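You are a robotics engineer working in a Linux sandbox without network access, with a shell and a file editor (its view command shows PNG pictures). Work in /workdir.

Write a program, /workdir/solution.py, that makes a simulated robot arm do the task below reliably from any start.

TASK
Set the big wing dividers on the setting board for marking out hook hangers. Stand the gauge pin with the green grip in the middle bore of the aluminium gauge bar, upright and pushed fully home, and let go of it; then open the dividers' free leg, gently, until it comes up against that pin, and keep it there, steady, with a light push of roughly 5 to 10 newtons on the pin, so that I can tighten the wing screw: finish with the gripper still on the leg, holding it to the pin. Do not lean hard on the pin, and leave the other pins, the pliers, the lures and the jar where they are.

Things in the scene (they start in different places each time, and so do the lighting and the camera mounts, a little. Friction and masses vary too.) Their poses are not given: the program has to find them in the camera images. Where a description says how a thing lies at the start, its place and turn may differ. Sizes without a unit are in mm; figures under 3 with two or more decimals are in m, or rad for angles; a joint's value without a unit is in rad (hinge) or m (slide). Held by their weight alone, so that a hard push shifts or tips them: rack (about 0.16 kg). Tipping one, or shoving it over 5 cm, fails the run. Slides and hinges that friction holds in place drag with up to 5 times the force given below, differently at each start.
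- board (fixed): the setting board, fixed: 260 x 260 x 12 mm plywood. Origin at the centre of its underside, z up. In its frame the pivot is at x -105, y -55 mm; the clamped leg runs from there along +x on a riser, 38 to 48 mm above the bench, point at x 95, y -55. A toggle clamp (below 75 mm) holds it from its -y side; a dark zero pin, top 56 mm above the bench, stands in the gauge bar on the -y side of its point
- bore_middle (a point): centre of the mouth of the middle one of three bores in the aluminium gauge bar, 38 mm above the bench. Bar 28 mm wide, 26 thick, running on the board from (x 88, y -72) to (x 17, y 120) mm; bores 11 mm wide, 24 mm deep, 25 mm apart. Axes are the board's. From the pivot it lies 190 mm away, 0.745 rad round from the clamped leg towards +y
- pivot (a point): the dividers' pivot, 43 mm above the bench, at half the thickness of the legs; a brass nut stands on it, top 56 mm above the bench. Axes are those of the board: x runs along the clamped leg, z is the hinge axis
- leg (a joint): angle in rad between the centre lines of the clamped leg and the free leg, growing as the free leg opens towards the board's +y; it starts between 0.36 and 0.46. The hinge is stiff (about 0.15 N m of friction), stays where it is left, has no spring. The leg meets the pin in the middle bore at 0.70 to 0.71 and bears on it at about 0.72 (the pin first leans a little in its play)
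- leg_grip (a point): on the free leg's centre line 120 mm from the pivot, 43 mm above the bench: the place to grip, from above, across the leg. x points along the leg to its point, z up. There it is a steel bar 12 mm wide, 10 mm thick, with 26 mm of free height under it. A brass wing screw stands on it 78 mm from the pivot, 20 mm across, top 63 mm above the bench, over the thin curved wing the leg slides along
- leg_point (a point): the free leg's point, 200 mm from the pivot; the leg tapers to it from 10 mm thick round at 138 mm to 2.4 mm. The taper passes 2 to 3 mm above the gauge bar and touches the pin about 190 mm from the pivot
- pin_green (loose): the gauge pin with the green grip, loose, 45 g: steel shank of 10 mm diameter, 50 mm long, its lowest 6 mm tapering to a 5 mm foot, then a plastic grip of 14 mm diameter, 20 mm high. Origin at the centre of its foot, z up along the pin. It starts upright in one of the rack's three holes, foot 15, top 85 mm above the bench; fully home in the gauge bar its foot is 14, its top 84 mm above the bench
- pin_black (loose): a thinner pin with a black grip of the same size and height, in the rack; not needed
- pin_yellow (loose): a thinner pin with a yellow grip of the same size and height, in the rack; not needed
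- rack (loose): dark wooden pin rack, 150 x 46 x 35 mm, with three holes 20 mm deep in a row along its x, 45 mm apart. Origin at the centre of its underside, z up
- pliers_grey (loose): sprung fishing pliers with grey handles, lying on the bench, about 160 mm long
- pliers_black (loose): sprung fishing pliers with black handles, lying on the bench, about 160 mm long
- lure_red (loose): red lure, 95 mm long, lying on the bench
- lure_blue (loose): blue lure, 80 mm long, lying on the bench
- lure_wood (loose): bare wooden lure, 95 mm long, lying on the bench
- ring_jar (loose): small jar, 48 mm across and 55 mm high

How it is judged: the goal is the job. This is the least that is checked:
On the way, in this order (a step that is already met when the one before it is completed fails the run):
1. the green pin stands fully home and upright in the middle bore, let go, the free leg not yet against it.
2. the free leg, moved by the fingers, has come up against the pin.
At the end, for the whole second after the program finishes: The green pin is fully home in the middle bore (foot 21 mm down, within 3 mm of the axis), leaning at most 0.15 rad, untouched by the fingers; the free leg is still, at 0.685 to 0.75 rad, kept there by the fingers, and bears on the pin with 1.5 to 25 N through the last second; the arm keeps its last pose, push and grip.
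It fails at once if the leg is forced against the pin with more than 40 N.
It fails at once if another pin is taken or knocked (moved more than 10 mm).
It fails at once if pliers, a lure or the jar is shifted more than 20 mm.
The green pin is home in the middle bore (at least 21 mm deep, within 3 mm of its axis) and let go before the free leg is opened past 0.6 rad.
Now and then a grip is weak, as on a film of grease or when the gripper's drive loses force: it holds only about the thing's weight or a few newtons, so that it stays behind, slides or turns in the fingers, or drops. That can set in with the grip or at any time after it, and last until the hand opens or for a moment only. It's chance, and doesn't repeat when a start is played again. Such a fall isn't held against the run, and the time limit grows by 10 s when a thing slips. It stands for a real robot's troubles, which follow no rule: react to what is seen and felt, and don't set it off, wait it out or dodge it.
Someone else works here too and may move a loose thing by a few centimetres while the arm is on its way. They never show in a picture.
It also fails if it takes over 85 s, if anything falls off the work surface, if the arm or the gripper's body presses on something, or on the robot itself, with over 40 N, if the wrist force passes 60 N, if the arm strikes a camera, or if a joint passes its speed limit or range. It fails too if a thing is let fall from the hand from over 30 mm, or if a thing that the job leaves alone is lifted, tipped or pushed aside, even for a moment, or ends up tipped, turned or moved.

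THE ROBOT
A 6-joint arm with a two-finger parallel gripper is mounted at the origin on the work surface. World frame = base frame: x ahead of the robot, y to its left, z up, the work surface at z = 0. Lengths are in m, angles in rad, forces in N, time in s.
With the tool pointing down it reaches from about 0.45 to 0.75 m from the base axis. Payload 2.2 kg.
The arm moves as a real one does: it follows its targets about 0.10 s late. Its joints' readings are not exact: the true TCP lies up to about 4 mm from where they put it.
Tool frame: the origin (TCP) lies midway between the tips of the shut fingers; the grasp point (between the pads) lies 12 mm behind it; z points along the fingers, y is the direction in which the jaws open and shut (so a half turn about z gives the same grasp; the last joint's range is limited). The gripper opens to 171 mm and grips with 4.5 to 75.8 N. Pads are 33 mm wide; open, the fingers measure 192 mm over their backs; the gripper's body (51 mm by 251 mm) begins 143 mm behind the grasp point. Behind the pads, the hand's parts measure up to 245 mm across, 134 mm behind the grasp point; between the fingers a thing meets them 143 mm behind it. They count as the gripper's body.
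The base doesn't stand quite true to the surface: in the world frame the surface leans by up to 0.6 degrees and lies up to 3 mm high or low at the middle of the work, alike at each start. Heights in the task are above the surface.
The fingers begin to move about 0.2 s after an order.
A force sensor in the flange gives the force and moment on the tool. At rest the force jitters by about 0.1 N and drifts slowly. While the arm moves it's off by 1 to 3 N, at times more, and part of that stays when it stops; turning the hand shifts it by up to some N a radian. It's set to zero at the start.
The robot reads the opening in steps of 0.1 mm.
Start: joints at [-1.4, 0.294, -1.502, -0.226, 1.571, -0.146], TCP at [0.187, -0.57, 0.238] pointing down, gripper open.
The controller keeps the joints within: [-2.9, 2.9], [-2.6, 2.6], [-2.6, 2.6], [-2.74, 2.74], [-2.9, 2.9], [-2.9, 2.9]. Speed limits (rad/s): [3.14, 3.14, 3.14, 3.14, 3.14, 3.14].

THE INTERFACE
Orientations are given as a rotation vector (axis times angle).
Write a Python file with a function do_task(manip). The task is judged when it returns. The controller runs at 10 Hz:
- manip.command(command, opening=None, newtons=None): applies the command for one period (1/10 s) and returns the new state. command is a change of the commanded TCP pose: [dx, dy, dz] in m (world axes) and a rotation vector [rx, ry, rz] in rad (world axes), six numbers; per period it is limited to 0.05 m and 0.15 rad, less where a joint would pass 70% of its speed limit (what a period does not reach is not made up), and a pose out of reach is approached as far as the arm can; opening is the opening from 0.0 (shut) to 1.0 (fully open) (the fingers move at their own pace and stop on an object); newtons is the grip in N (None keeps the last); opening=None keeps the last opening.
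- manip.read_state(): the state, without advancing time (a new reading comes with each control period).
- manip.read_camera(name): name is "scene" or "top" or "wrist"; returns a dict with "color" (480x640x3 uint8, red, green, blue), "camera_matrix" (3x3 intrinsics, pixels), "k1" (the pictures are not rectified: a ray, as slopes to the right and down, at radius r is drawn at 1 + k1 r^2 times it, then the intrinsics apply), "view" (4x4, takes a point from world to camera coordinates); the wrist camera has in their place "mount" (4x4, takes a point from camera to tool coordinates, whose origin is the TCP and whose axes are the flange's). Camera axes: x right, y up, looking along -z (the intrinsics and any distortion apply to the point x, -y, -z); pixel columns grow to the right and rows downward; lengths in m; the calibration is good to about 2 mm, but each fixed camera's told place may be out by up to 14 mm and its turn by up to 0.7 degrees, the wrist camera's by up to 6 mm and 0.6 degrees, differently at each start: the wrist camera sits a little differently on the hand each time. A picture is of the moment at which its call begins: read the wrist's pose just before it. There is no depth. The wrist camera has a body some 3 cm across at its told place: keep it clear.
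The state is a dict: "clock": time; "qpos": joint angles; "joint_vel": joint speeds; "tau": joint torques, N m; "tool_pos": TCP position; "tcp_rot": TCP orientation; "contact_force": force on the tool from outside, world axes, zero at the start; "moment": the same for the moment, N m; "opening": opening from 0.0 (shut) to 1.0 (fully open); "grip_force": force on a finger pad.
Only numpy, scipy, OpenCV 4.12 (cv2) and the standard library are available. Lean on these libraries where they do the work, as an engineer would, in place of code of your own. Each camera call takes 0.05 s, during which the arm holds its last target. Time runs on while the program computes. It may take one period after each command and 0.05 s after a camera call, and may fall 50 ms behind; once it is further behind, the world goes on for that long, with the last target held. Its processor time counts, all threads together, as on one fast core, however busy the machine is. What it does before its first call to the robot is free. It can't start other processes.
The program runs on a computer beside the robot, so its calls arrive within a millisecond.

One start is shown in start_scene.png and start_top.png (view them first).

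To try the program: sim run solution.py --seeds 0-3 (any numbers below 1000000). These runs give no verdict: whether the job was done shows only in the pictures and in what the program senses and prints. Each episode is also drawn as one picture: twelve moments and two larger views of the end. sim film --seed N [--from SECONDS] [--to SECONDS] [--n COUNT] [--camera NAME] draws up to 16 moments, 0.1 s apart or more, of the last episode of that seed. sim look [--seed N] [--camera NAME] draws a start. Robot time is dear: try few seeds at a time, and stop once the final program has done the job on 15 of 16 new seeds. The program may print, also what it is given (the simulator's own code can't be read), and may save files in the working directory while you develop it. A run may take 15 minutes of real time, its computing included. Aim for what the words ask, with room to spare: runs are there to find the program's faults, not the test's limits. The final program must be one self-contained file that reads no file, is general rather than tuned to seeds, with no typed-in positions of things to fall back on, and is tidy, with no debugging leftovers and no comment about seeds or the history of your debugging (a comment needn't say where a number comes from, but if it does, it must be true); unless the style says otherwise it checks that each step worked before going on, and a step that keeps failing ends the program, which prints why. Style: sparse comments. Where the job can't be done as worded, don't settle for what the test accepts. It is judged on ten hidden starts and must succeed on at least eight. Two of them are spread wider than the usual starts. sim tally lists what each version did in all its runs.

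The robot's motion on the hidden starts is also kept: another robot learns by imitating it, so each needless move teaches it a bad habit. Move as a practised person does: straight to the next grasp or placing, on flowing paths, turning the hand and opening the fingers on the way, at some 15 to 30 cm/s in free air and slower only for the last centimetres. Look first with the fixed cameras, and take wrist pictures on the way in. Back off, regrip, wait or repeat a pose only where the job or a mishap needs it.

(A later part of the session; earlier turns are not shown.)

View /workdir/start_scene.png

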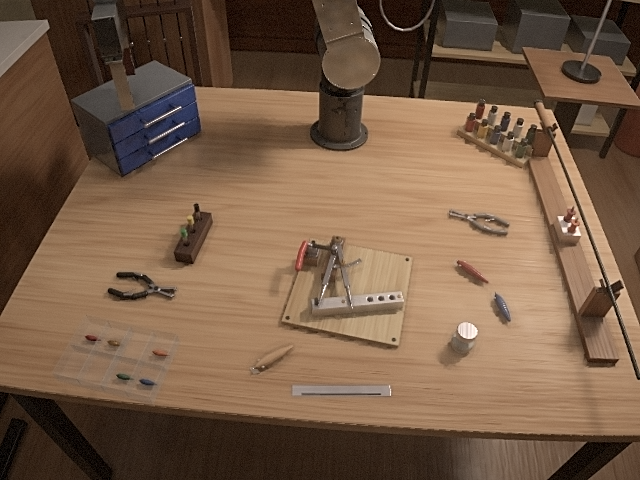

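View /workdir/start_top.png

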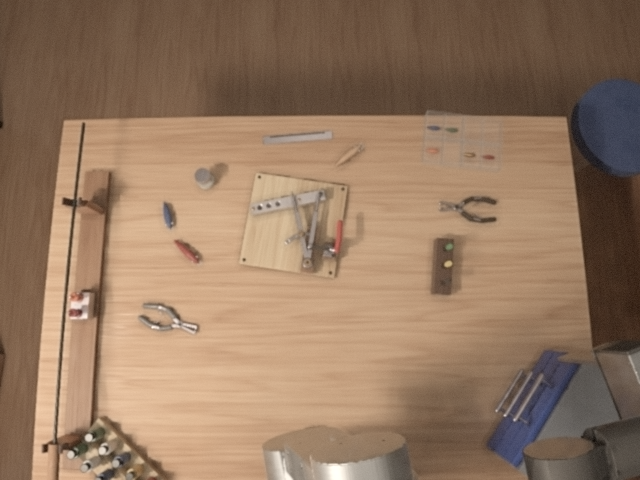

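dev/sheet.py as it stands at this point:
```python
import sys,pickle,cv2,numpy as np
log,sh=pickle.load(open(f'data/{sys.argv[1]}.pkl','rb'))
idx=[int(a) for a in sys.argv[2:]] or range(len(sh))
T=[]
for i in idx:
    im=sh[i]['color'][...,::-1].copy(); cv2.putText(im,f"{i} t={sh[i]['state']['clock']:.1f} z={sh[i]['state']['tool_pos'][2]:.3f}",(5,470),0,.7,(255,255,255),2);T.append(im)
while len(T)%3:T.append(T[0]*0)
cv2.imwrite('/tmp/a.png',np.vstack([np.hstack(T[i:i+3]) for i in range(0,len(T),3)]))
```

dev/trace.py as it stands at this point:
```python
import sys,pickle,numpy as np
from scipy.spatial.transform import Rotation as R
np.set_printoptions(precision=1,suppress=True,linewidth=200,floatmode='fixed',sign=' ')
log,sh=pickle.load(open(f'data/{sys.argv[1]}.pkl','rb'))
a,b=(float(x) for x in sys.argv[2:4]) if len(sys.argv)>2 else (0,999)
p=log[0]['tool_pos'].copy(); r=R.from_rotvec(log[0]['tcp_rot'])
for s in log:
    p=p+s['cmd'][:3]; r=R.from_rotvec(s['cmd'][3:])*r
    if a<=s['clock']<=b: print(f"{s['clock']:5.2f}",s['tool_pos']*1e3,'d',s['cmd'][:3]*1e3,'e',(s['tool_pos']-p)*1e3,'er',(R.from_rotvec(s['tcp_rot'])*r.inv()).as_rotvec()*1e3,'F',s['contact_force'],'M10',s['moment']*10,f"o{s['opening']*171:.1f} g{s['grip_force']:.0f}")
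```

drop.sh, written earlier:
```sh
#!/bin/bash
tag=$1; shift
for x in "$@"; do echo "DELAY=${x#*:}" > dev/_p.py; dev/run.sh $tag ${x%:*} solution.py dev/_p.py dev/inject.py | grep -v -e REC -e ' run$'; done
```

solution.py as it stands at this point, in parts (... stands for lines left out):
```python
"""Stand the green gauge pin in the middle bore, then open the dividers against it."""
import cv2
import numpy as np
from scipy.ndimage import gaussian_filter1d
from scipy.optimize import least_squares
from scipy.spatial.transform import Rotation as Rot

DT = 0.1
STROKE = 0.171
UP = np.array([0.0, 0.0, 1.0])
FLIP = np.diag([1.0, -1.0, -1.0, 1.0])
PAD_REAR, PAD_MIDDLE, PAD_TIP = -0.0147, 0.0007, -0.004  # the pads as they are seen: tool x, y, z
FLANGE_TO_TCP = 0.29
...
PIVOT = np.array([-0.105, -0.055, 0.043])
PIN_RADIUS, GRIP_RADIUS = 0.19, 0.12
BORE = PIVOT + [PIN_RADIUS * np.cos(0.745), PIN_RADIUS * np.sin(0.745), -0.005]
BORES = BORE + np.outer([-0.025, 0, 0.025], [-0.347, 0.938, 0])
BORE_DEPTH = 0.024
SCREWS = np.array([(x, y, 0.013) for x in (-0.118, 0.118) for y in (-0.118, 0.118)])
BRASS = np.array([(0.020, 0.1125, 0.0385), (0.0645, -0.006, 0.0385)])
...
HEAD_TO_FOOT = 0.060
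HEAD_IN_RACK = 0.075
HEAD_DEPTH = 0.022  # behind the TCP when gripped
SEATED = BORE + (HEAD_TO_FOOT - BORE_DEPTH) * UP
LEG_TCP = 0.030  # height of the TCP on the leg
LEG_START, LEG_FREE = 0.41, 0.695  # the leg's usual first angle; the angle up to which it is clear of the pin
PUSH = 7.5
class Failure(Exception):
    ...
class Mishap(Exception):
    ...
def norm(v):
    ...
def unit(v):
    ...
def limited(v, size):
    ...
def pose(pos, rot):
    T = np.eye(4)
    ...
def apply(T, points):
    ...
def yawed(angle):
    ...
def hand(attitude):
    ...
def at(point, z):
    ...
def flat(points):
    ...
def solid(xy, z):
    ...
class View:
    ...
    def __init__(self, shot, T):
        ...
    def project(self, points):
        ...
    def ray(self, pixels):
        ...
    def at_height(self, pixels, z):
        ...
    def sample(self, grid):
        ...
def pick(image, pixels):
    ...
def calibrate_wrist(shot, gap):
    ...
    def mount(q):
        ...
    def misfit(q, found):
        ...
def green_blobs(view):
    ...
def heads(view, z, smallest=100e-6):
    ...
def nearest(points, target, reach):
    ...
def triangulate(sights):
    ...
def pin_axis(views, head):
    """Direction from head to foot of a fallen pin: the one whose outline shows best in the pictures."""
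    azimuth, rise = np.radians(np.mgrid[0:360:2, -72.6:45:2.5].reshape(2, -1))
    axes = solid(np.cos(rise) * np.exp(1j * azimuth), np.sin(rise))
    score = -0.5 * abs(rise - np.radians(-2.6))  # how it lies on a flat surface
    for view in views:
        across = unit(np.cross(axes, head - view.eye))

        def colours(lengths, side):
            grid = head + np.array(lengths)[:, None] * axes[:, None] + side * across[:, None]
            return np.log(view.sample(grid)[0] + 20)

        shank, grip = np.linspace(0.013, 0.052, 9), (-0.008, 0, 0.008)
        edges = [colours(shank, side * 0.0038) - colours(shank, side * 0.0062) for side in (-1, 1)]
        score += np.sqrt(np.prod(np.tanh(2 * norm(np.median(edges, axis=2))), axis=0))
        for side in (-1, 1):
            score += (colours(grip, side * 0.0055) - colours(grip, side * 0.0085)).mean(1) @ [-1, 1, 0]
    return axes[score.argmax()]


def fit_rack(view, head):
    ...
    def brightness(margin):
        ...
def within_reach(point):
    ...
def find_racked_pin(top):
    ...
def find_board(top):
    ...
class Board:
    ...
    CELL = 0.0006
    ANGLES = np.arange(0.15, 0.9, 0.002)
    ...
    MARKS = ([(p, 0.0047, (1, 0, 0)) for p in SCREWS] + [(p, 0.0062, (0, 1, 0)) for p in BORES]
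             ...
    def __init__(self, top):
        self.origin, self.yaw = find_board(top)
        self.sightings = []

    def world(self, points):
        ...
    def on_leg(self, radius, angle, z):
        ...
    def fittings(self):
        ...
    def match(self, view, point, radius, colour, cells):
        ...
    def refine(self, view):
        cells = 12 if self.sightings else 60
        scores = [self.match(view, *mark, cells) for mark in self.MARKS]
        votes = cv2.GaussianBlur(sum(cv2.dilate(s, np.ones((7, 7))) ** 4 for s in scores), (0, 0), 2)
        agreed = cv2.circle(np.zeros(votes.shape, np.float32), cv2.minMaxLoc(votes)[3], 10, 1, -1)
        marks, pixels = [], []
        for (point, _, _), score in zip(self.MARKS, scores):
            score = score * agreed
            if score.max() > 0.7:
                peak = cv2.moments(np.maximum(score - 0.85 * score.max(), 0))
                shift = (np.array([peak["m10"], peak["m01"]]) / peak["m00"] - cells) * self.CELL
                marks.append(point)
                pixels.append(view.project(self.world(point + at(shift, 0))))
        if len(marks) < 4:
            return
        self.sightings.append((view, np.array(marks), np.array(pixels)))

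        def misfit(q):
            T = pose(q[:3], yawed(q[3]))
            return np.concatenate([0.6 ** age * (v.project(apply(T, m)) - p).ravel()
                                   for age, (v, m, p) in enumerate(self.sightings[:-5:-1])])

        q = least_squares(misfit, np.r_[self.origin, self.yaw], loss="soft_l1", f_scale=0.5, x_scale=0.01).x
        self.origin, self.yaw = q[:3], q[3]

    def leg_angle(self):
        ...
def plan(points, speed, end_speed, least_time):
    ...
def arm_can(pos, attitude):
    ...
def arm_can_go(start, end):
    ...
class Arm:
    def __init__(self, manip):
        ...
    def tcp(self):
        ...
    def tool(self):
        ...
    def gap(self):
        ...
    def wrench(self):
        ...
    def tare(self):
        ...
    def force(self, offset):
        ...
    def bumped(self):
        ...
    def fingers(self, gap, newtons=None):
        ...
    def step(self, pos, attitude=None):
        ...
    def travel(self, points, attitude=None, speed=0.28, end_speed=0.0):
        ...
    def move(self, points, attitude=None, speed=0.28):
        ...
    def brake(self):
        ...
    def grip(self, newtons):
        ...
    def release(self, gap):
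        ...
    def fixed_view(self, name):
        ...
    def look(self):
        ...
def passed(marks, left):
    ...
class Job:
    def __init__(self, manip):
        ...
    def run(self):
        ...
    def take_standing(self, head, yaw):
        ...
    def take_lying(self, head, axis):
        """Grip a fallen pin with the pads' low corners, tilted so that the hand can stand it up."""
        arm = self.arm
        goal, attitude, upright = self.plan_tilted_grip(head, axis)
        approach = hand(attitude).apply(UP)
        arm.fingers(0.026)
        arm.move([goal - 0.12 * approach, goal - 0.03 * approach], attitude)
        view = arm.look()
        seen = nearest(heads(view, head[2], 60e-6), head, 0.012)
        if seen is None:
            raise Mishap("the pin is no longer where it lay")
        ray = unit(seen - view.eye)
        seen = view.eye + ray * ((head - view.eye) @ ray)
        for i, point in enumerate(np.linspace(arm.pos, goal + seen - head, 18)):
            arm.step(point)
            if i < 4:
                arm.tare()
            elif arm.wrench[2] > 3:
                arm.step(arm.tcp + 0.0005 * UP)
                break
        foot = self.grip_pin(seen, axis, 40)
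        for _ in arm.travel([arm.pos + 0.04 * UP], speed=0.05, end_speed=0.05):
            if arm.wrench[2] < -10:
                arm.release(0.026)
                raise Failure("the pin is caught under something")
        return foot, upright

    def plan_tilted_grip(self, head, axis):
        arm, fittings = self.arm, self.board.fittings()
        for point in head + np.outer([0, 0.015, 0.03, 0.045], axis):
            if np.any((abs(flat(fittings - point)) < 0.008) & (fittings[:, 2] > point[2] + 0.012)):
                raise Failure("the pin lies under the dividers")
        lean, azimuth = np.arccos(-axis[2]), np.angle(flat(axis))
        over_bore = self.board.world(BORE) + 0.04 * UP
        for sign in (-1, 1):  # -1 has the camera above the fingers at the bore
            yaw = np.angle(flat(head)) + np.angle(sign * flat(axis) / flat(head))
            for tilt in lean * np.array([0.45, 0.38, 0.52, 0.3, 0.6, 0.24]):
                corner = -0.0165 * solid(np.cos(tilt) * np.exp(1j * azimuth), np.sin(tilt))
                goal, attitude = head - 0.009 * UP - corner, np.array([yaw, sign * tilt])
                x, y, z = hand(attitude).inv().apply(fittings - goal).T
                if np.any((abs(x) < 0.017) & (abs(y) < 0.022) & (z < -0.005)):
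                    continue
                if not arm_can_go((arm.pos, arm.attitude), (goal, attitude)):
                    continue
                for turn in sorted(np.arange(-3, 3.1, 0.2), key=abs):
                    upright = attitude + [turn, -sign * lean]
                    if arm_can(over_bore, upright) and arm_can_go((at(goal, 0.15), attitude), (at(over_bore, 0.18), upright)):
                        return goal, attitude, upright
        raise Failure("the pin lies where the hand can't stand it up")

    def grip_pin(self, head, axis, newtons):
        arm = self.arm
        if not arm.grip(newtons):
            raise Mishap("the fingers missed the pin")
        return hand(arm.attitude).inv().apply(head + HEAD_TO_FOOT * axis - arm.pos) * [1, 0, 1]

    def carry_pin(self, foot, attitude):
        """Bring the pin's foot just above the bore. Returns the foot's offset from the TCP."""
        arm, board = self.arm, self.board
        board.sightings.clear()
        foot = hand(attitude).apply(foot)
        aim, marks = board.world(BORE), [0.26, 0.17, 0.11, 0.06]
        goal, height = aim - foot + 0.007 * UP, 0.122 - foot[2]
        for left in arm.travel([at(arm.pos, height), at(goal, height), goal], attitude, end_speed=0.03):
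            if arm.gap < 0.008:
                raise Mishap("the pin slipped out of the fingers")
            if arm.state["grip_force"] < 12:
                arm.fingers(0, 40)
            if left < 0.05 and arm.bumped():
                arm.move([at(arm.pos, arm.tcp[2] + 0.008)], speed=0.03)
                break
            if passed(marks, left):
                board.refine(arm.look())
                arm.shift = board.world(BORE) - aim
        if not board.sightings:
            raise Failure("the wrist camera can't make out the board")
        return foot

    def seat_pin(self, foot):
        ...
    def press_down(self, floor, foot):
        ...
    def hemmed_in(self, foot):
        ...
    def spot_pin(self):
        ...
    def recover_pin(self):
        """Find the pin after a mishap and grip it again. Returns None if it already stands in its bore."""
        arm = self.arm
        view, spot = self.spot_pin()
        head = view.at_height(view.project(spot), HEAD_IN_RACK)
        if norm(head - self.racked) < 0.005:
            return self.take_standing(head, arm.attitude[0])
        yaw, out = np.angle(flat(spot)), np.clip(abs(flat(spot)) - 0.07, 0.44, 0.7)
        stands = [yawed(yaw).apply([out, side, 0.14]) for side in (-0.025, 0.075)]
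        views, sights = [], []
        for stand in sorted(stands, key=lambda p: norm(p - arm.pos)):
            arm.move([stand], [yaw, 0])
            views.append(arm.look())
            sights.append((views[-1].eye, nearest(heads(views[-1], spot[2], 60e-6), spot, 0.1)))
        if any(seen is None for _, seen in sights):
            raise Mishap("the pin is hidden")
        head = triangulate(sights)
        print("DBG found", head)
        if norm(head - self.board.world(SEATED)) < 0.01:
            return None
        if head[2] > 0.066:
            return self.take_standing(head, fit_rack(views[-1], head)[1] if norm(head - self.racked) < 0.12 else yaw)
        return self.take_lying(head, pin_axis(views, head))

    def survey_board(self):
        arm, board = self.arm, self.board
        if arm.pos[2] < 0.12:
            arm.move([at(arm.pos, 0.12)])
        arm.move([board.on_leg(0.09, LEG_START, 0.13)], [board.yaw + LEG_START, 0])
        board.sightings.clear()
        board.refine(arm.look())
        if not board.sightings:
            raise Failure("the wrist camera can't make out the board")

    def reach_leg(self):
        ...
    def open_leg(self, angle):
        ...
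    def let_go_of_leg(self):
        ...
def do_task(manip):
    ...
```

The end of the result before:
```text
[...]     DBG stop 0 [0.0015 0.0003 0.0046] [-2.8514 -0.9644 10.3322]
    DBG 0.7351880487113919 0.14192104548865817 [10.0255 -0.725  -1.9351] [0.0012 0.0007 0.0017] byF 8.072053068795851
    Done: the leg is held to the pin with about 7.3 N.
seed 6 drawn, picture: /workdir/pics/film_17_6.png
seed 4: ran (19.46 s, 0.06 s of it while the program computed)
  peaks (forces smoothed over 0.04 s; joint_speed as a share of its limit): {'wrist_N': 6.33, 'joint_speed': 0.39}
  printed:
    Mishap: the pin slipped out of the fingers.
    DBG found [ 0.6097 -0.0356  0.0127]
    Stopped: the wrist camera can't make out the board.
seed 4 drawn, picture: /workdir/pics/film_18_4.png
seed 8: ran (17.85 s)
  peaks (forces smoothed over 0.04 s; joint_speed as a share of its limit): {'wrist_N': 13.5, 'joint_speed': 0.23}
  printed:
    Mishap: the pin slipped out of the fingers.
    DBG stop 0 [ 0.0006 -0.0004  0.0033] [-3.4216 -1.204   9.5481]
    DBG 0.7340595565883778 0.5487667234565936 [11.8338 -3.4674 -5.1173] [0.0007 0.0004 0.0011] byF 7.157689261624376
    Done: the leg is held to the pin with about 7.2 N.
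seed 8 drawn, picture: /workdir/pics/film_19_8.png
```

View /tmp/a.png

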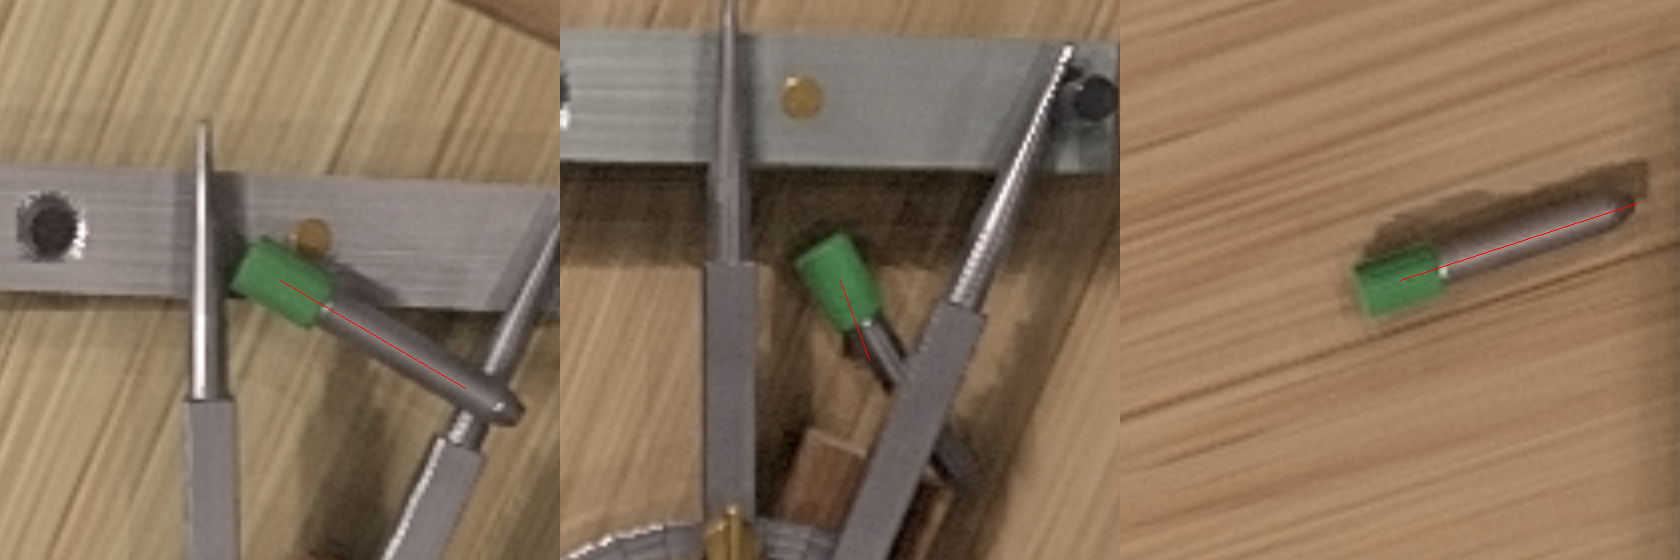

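```bash
cd /workdir; cp data/d_4.pkl data/d4b.pkl; python3 dev/sheet.py d_4 -8 -7 -6 -5 -4 -3 -2 -1;  python3 dev/trace.py d_4 11.5 15.2 | cut -c1-175
```

View /tmp/a.png

```text
11.51 [600.7 -59.0  54.8] d [ 1.4  3.8 -4.7] e [ -0.8 -10.4   9.3] er [-26.2  13.0  27.9] F [-0.5  2.5 -2.4] M10 [-10.3   3.9   0.6] o26.0 g0
11.61 [601.9 -55.6  50.0] d [ 1.2  3.3 -4.1] e [ -0.8 -10.2   8.6] er [-20.2  11.7  11.5] F [-1.7  2.1 -1.8] M10 [-10.3   4.1   0.6] o26.0 g0
11.71 [603.3 -52.5  46.1] d [ 1.0  2.8 -3.4] e [-0.4 -9.9  8.2] er [-17.3  10.3   3.5] F [-0.5  2.4 -1.7] M10 [-10.3   4.0   0.4] o26.0 g0
11.81 [604.9 -49.4  43.6] d [ 0.8  2.3 -2.8] e [ 0.4 -9.1  8.5] er [-16.2   8.2   1.9] F [-0.5  2.1 -0.9] M10 [-10.2   3.8   0.4] o26.0 g0
11.91 [605.8 -46.7  41.2] d [ 0.6  1.7 -2.2] e [ 0.7 -8.1  8.3] er [-15.6   7.4   1.8] F [-1.5  1.7 -0.9] M10 [-10.0   3.9   0.4] o26.0 g0
12.01 [606.2 -44.6  39.2] d [ 0.3  1.0 -1.2] e [ 0.7 -7.0  7.4] er [-14.9   7.5   1.9] F [-0.8  1.7 -1.4] M10 [-10.2   4.0   0.4] o26.0 g0
12.11 [606.5 -43.5  38.1] d [ 0.2  0.7 -0.9] e [ 0.8 -6.6  7.1] er [-14.7   7.2   1.7] F [-0.7  1.8 -1.7] M10 [-10.3   3.9   0.4] o26.0 g0
12.21 [607.0 -42.8  37.4] d [ 0.2  0.7 -0.9] e [ 1.0 -6.6  7.4] er [-14.8   6.6   1.6] F [-1.1  2.2 -1.5] M10 [-10.2   3.9   0.3] o26.0 g0
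12.36 [606.9 -42.0  36.3] d [ 0.0  0.0  0.0] e [ 0.9 -5.7  6.3] er [-14.2   7.3   1.7] F [-0.8  2.2 -1.3] M10 [-10.2   4.1   0.4] o26.0 g0
12.46 [607.3 -42.0  36.5] d [ 0.3  1.1 -1.4] e [ 1.0 -6.8  7.8] er [-14.7   6.3   1.3] F [-0.7  1.8 -1.2] M10 [-10.2   3.9   0.4] o26.0 g0
12.56 [607.7 -41.0  35.4] d [ 0.3  1.1 -1.4] e [ 1.1 -6.9  8.1] er [-14.7   6.0   1.4] F [-1.0  1.9 -1.6] M10 [-10.1   3.9   0.4] o26.0 g0
12.66 [607.5 -39.6  33.5] d [ 0.3  1.1 -1.4] e [ 0.6 -6.6  7.5] er [-14.0   7.3   1.6] F [-1.0  2.4 -1.2] M10 [-10.2   4.1   0.6] o26.0 g0
12.76 [607.9 -38.4  32.1] d [ 0.3  1.1 -1.4] e [ 0.6 -6.6  7.5] er [-14.0   7.2   1.6] F [-1.2  2.1 -1.2] M10 [-10.2   4.0   0.4] o26.0 g0
12.86 [608.3 -37.4  30.8] d [ 0.3  1.1 -1.4] e [ 0.7 -6.6  7.6] er [-14.1   7.0   1.6] F [-1.1  2.1 -1.5] M10 [-10.2   4.0   0.5] o26.0 g0
12.96 [608.6 -36.3  29.5] d [ 0.3  1.1 -1.4] e [ 0.7 -6.6  7.6] er [-14.1   7.0   1.6] F [-1.5  1.8 -1.3] M10 [-10.2   4.0   0.5] o26.0 g0
13.06 [608.9 -35.2  28.1] d [ 0.3  1.1 -1.4] e [ 0.7 -6.6  7.6] er [-14.1   7.0   1.6] F [-1.7  1.9 -1.4] M10 [-10.2   4.1   0.6] o26.0 g0
13.16 [609.2 -34.1  26.8] d [ 0.3  1.1 -1.4] e [ 0.7 -6.6  7.6] er [-14.1   7.0   1.6] F [-0.8  2.0 -1.7] M10 [-10.1   4.0   0.4] o26.0 g0
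13.26 [609.5 -33.0  25.4] d [ 0.3  1.1 -1.4] e [ 0.7 -6.7  7.6] er [-14.1   7.0   1.6] F [-0.9  2.6 -1.2] M10 [-10.1   4.0   0.4] o26.0 g0
13.36 [609.8 -31.9  24.1] d [ 0.3  1.1 -1.4] e [ 0.7 -6.7  7.6] er [-14.1   7.0   1.6] F [-1.4  2.4 -1.2] M10 [-10.0   4.0   0.4] o26.0 g0
13.46 [610.2 -30.8  22.7] d [ 0.3  1.1 -1.4] e [ 0.7 -6.7  7.6] er [-14.1   7.0   1.6] F [-0.9  2.2 -1.4] M10 [-10.2   3.9   0.4] o26.0 g0
13.56 [610.5 -29.7  21.4] d [ 0.3  1.1 -1.4] e [ 0.7 -6.6  7.6] er [-14.1   7.0   1.6] F [-1.0  2.0 -1.7] M10 [-10.3   4.0   0.5] o26.0 g0
13.66 [610.8 -28.6  20.0] d [ 0.3  1.1 -1.4] e [ 0.7 -6.7  7.6] er [-14.1   7.0   1.6] F [-1.3  2.4 -1.0] M10 [-10.1   4.0   0.5] o26.0 g0
13.76 [611.1 -27.5  18.7] d [ 0.3  1.1 -1.4] e [ 0.7 -6.7  7.6] er [-14.1   7.0   1.6] F [-1.3  1.7 -1.6] M10 [-10.2   3.9   0.4] o26.0 g0
13.86 [611.4 -26.4  17.3] d [ 0.3  1.1 -1.4] e [ 0.7 -6.6  7.6] er [-14.1   7.0   1.6] F [-0.6  1.6 -1.7] M10 [-10.2   4.0   0.4] o26.0 g0
13.96 [611.7 -25.3  15.9] d [ 0.3  1.1 -1.4] e [ 0.7 -6.7  7.6] er [-14.1   7.0   1.6] F [-1.1  2.1 -1.3] M10 [-10.2   4.0   0.4] o26.0 g0
14.06 [612.1 -24.2  14.6] d [ 0.3  1.1 -1.4] e [ 0.7 -6.7  7.6] er [-14.1   7.0   1.6] F [-1.1  2.2 -1.3] M10 [-10.1   4.0   0.4] o26.0 g0
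14.16 [612.1 -23.1  13.2] d [ 0.0  0.0  0.0] e [ 0.7 -5.6  6.3] er [-13.7   7.5   1.8] F [-0.6  2.4 -1.6] M10 [-10.1   4.0   0.5] o26.0 g0
14.26 [612.1 -23.0  13.1] d [ 0.0  0.0  0.0] e [ 0.8 -5.5  6.1] er [-13.8   7.6   1.7] F [-0.9  2.2 -1.6] M10 [-10.3   4.1   0.5] o26.0 g0
14.36 [612.3 -23.1  13.2] d [ 0.0  0.0  0.0] e [ 0.9 -5.5  6.2] er [-13.9   7.1   1.6] F [-0.8  1.9 -1.7] M10 [-10.8   3.2  -0.4] o18.2 g0
14.46 [612.3 -23.1  13.2] d [ 0.0  0.0  0.0] e [ 0.9 -5.6  6.2] er [-14.0   7.2   1.6] F [-1.0  1.9 -1.3] M10 [-10.4   4.2   0.6] o12.5 g39
14.56 [612.3 -23.1  13.2] d [ 0.0  0.0  0.0] e [ 0.9 -5.6  6.2] er [-13.9   7.2   1.6] F [-0.9  2.1 -1.3] M10 [-10.3   4.0   0.5] o12.5 g39
14.66 [612.2 -23.1  13.3] d [ 0.0  0.0  2.4] e [ 0.8 -5.6  3.9] er [-14.0   7.4   1.6] F [-0.6  2.1 -1.8] M10 [-10.9   3.9   0.2] o12.5 g39
14.76 [611.8 -22.9  15.1] d [ 0.0  0.0  3.9] e [ 0.4 -5.3  1.9] er [-13.4   8.6   1.7] F [-0.9  1.5 -2.4] M10 [-11.3   4.5   0.5] o12.5 g39
14.86 [612.2 -23.1  19.7] d [ 0.0  0.0  4.8] e [ 0.8 -5.6  1.6] er [-14.0   7.5   1.6] F [-0.9  1.9 -2.6] M10 [-11.0   4.3   0.4] o12.5 g39
14.96 [612.5 -23.3  25.0] d [ 0.0  0.0  4.8] e [ 1.2 -5.7  2.1] er [-14.5   6.4   1.6] F [-1.1  1.8 -2.3] M10 [-11.0   4.2   0.4] o12.5 g39
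15.06 [612.5 -23.3  29.9] d [ 0.0  0.0  4.8] e [ 1.2 -5.7  2.2] er [-14.6   6.3   1.6] F [-1.2  1.6 -2.3] M10 [-11.1   4.3   0.5] o12.5 g39
15.16 [612.4 -23.2  34.6] d [ 0.0  0.0  4.8] e [ 1.0 -5.7  2.0] er [-14.3   6.7   1.6] F [-0.9  2.0 -3.2] M10 [-11.0   4.3   0.4] o12.5 g39
```

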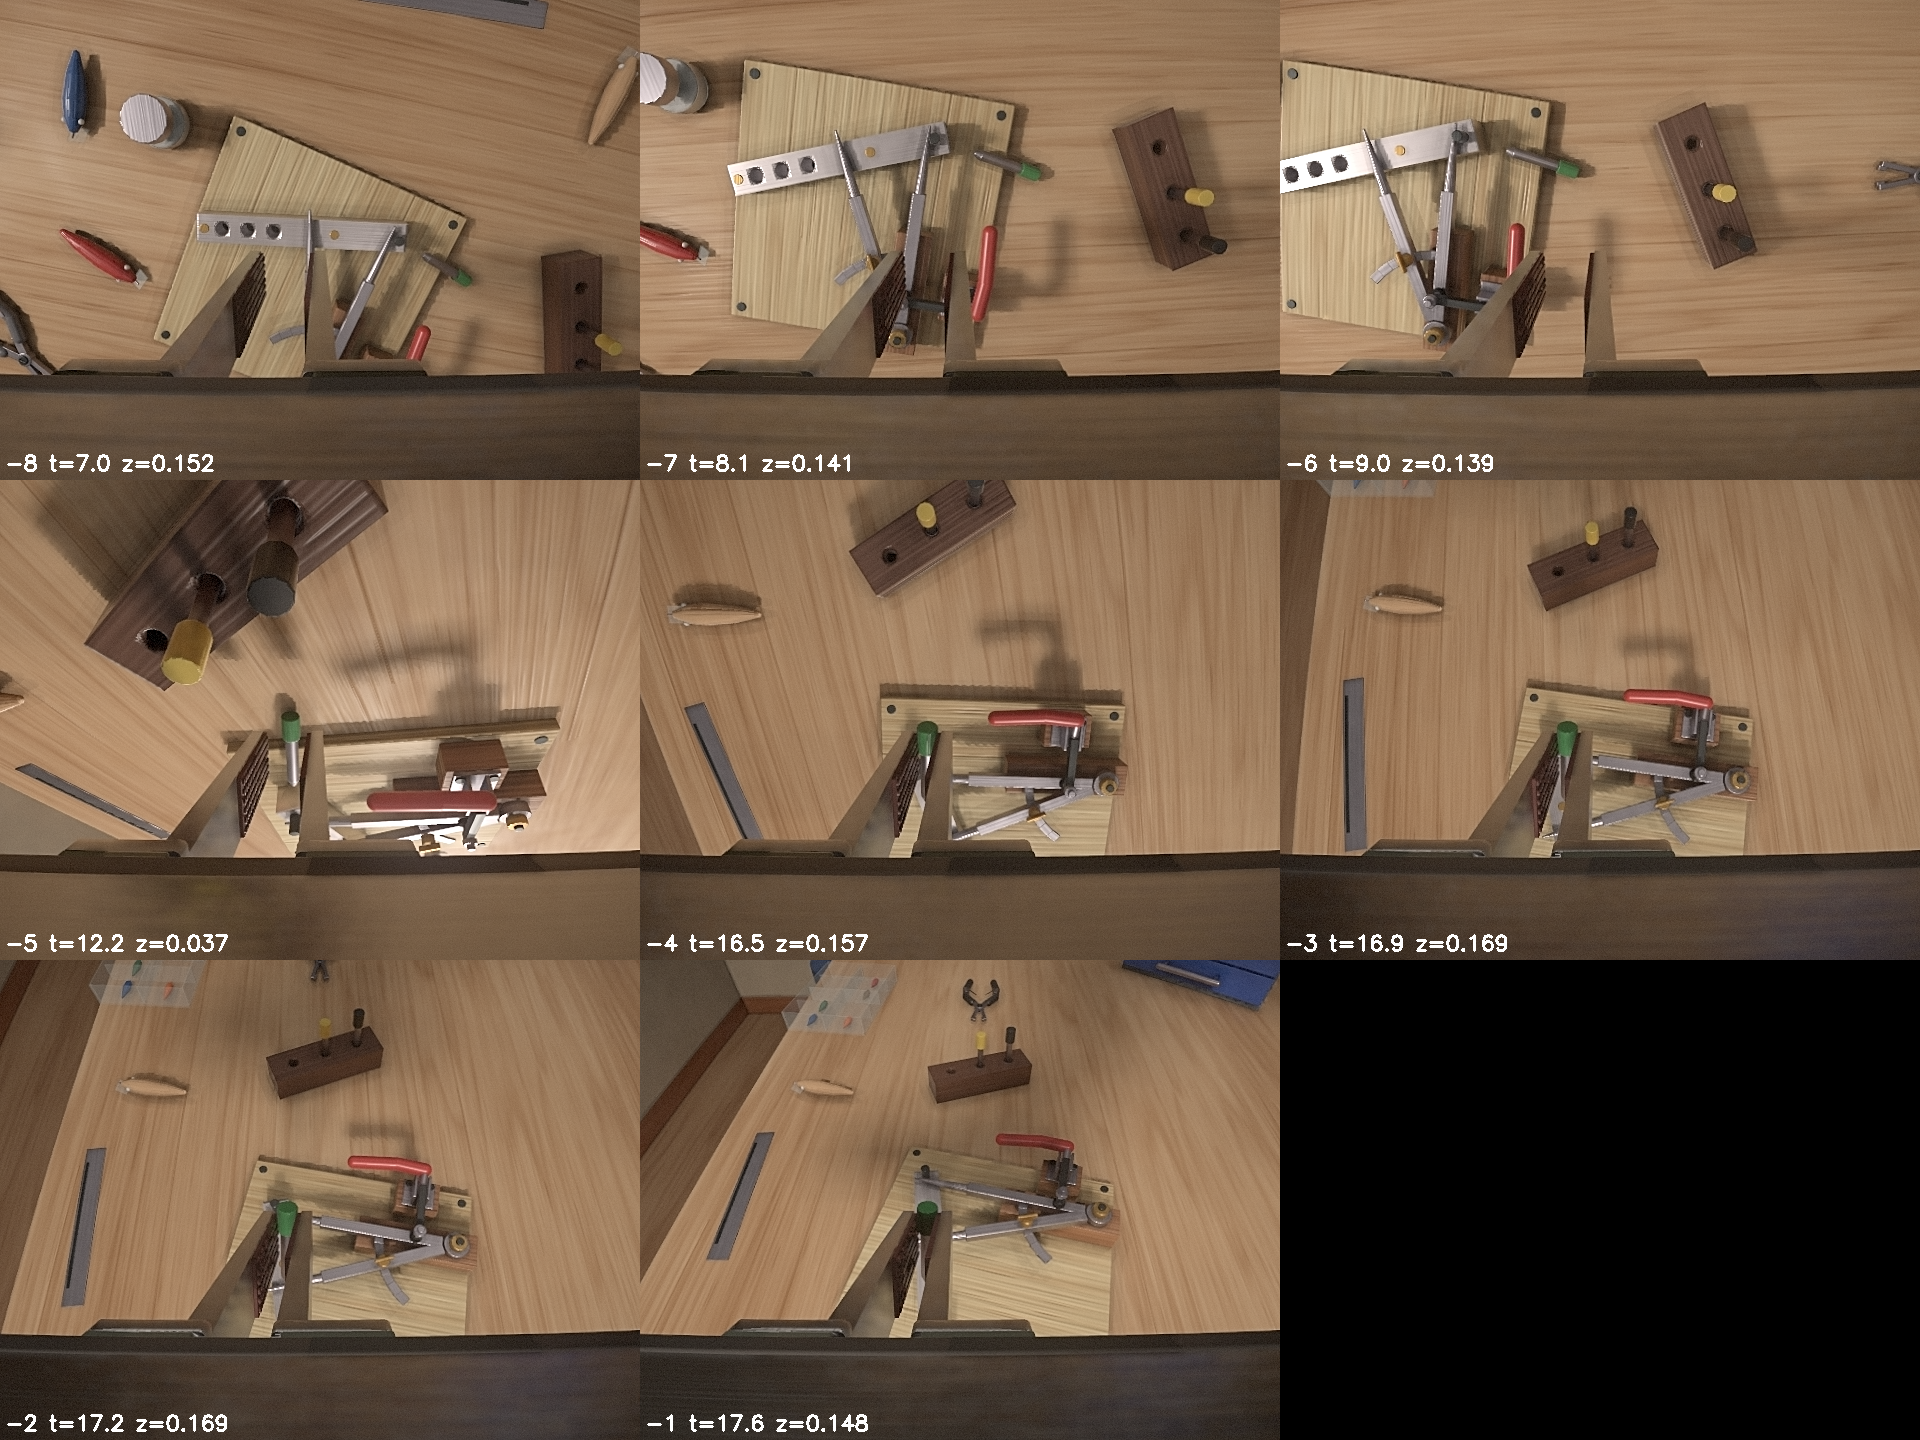

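```bash
cd /workdir; python3 - <<'E'
s=open('solution.py').read()
def rep(a,b):
    global s
    assert s.count(a)==1,a
    s=s.replace(a,b)
a=s.index("        shank, grip = np.linspace(0.013"); b=s.index("    return axes[score.argmax()]")
s=s[:a]+'''        def outline(lengths):
            edges = [colours(lengths, side * 0.0038) - colours(lengths, side * 0.0062) for side in (-1, 1)]
            return np.sqrt(np.prod(np.tanh(2 * norm(np.median(edges, axis=2))), axis=0))

        score += outline(np.linspace(0.013, 0.052, 9)) - 0.5 * outline([0.06, 0.063])
        for side in (-1, 1):
            score += (colours(grip, side * 0.0055) - colours(grip, side * 0.0085)).mean(1) @ [-1, 1, 0]
'''+s[b:]
rep('''    score = -0.5 * abs(rise - np.radians(-2.6))  # how it lies on a flat surface
''','''    axes = axes[head[2] + HEAD_TO_FOOT * axes[:, 2] > -0.004]
    score = -0.5 * abs(axes[:, 2] - np.radians(-2.6))  # its slope on a flat surface
    grip = (-0.008, 0, 0.008)
''')
a=s.index("    def plan_tilted_grip"); b=s.index("    def grip_pin")
s=s[:a]+'''    def plan_tilted_grip(self, head, axis):
        """Two poses: the grip, and one with the pin upright from which the camera sees the bores."""
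        arm, fittings = self.arm, self.board.fittings()
        for point in head + np.outer([0, 0.015, 0.03, 0.045], axis):
            if np.any((abs(flat(fittings - point)) < 0.008) & (fittings[:, 2] > point[2] + 0.012)):
                raise Failure("the pin lies under the dividers or their clamp")
        lean, azimuth = np.arccos(-axis[2]), np.angle(flat(axis))
        seated = self.board.world(SEATED)
        tilts = [min(tilt, lean) for tilt in (0.7, 0.6, 0.5, 0.4) if lean - tilt < 1.2]
        for sign, tilt in product((-1, 1), tilts):  # sign -1 has the camera above the fingers at the bore
            yaw = np.angle(flat(head)) + np.angle(sign * flat(axis) / flat(head))
            corner = -0.0165 * solid(np.cos(tilt) * np.exp(1j * azimuth), np.sin(tilt))
            goal, attitude = head - 0.009 * UP - corner, np.array([yaw, sign * tilt])
            x, y, z = hand(attitude).inv().apply(fittings - goal).T
            blocked = np.any((abs(x) < 0.017) & (abs(y) < 0.022) & (z < -0.005))
            if blocked or not arm_can_go((arm.pos, arm.attitude), (goal, attitude)):
                continue
            for turn in sorted(np.arange(-3, 3.1, 0.2), key=abs):
                upright = attitude + [turn, -sign * lean]
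                lookout = solid(flat(seated) - (0.13 if sign < 0 else 0) * np.exp(1j * upright[0]), 0.165)
                if arm_can(seated, upright) and arm_can_go((at(goal, 0.165), attitude), (lookout, upright)):
                    return (goal, attitude), (lookout, upright)
        raise Failure("the pin lies where the hand can't stand it up")

'''+s[b:]
rep("goal, attitude, upright = self.plan_tilted_grip(head, axis)","(goal, attitude), (lookout, upright) = self.plan_tilted_grip(head, axis)")
rep("        return foot, upright\n","        arm.move([at(arm.pos, 0.18), lookout], upright)\n        return foot, upright\n")
rep("import cv2\n","from itertools import product\n\nimport cv2\n")
rep('''        board.sightings.clear()
        foot = hand''','''        board.sightings.clear()
        if arm.attitude[1]:
            board.refine(arm.look())
        foot = hand''')
rep('''        if not board.sightings:
            raise Failure("the wrist camera can't make out the board")
        return foot''','''        if not board.refined:
            raise Failure("the wrist camera can't make out the board")
        print("DBG bore", board.world(BORE), [len(s[1]) for s in board.sightings])
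        return foot''')
rep("        self.sightings = []\n","        self.sightings, self.refined = [], False\n")
rep("self.origin, self.yaw = q[:3], q[3]","self.origin, self.yaw, self.refined = q[:3], q[3], True")
rep("            views.append(arm.look())\n","            views.append(arm.look())\n            self.board.refine(views[-1])\n")
rep("        return self.take_lying(head, pin_axis(views, head))","        print('DBG axis', pin_axis(views, head))\n        return self.take_lying(head, pin_axis(views, head))")
open('solution.py','w').write(s)
E
dev/drop.sh e 4:1.3 6:0.8 9:2.6
```

```text
seed 4: ran (47.14 s, 0.09 s of it while the program computed)
  peaks (forces smoothed over 0.04 s; joint_speed as a share of its limit): {'wrist_N': 11.24, 'joint_speed': 0.42}
  printed:
    Mishap: the pin slipped out of the fingers.
    DBG found [ 0.6097 -0.0356  0.0127]
    DBG axis [ 0.342   0.9397 -0.0017]
    DBG bore [0.6219 0.1953 0.0368] [6, 5, 5]
    DBG stop 0 [ 0.0025 -0.0012  0.0232] [-1.1673 -1.1836 10.1891]
    DBG stop 4 [ 0.004  -0.0047  0.0231] [-0.8324 -1.5268  7.9449]
    DBG stop -4 [0.0005 0.0027 0.0232] [-1.0169 -1.1364  9.1006]
    DBG stop 8 [ 0.0055 -0.0084  0.023 ] [-1.7318 -1.9724  8.406 ]
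    DBG stop -8 [-0.0012  0.0062  0.023 ] [-0.6432 -1.6166  8.5225]
    DBG stop 4j [0.0059 0.0008 0.0232] [-1.0689 -1.125   8.8634]
    DBG stop (-0-4j) [-0.0014 -0.003   0.0232] [-0.9061 -1.4935  8.9464]
    DBG stop 12 [ 0.006  -0.0117  0.0117] [-4.7971 -1.6415  7.1088]
    DBG 0.7394811914767687 0.1 [ 8.0101 -1.7787 -1.4712] [0.0014 0.0004 0.0014] byF 7.305405786931174
    Done: the leg is held to the pin with about 7.2 N.
seed 4 drawn, picture: /workdir/pics/film_20_4.png
seed 6: ran (28.33 s, 0.08 s of it while the program computed)
  peaks (forces smoothed over 0.04 s; joint_speed as a share of its limit): {'wrist_N': 10.25, 'joint_speed': 0.38}
  printed:
    Mishap: the pin slipped out of the fingers.
    DBG found [ 0.6135 -0.1877  0.0083]
    DBG axis [-0.1041 -0.9906 -0.0889]
    DBG bore [0.6312 0.1861 0.038 ] [7, 6, 5]
    DBG stop 0 [0.0004 0.0007 0.0013] [-4.9409 -1.9444  8.8765]
    DBG 0.7321535387537356 0.11867540823646205 [ 9.0273 -2.341  -2.1439] [0.0012 0.0006 0.001 ] byF 8.46253478125018
    Done: the leg is held to the pin with about 7.4 N.
seed 6 drawn, picture: /workdir/pics/film_21_6.png
seed 9: ran (17.55 s)
  peaks (forces smoothed over 0.04 s; joint_speed as a share of its limit): {'wrist_N': 13.23, 'joint_speed': 0.22}
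  printed:
    Mishap: the pin slipped out of the fingers.
    DBG bore [0.6091 0.0614 0.0367] [8, 8, 8, 7]
    DBG stop 0 [0.0014 0.     0.0035] [-3.74   -0.3141 11.3208]
    DBG 0.7304804310118023 0.3258828494294356 [11.39   -2.6593 -5.1828] [0.0007 0.0004 0.0012] byF 7.383521174931811
    Done: the leg is held to the pin with about 7.5 N.
seed 9 drawn, picture: /workdir/pics/film_22_9.png
```

```bash
cd /workdir; python3 dev/trace.py e_9 3.2 7.2 | awk '{print $1,$2,$3,$4,$5,$(NF-1),$NF}'
```

View /workdir/pics/film_21_6.png

```text
3.20 [ 478.5 -332.0 52.7] o20.1 g0
3.30 [ 478.4 -332.0 52.7] o13.3 g20
3.40 [ 478.4 -332.0 52.6] o13.3 g20
3.50 [ 478.4 -331.8 52.6] o13.9 g2
3.60 [ 476.7 -330.4 53.3] o13.9 g2
3.70 [ 476.7 -330.5 60.6] o13.9 g2
3.80 [ 477.5 -331.2 73.8] o13.7 g2
3.90 [ 477.6 -331.3 90.4] o3.7 g0
4.00 [ 479.0 -332.4 110.1] o0.5 g0
4.10 [ 480.2 -333.7 122.0] o0.5 g0
4.20 [ 478.4 -332.0 120.4] o0.5 g0
4.30 [ 477.9 -331.5 119.0] o8.3 g0
4.40 [ 477.6 -331.3 118.5] o20.4 g0
4.50 [ 477.6 -331.3 118.7] o28.7 g0
4.60 [ 476.7 -330.4 120.3] o29.8 g0
4.70 [ 477.3 -331.0 128.5] o29.9 g0
4.80 [ 478.6 -332.1 140.3] o29.9 g0
4.90 [ 479.3 -332.6 148.2] o30.1 g0
5.05 [ 478.5 -331.8 149.4] o30.1 g0
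5.20 [ 479.0 -332.1 146.6] o32.8 g0
5.30 [ 479.5 -332.5 140.2] o39.0 g0
5.45 [ 477.9 -331.1 123.9] o40.0 g0
5.55 [ 480.2 -333.4 111.9] o40.0 g0
5.65 [ 478.5 -331.7 90.2] o40.0 g0
5.75 [ 477.4 -330.9 72.1] o40.0 g0
5.85 [ 477.4 -330.9 60.2] o40.0 g0
5.95 [ 477.6 -331.0 53.7] o40.0 g0
6.10 [ 478.7 -332.0 52.6] o40.0 g0
6.20 [ 478.9 -332.2 52.9] o40.0 g0
6.30 [ 478.7 -332.0 52.7] o32.1 g0
6.40 [ 478.7 -332.0 52.6] o20.6 g0
6.50 [ 478.6 -331.9 52.6] o13.3 g20
6.60 [ 478.6 -331.9 52.6] o13.3 g20
6.70 [ 478.5 -331.8 52.6] o13.3 g20
6.80 [ 477.4 -330.7 54.1] o13.3 g20
6.90 [ 477.3 -330.7 61.4] o13.3 g20
7.00 [ 477.8 -331.2 74.1] o13.3 g20
7.10 [ 477.9 -331.2 90.6] o13.3 g20
7.20 [ 478.8 -331.4 110.5] o13.3 g20
```

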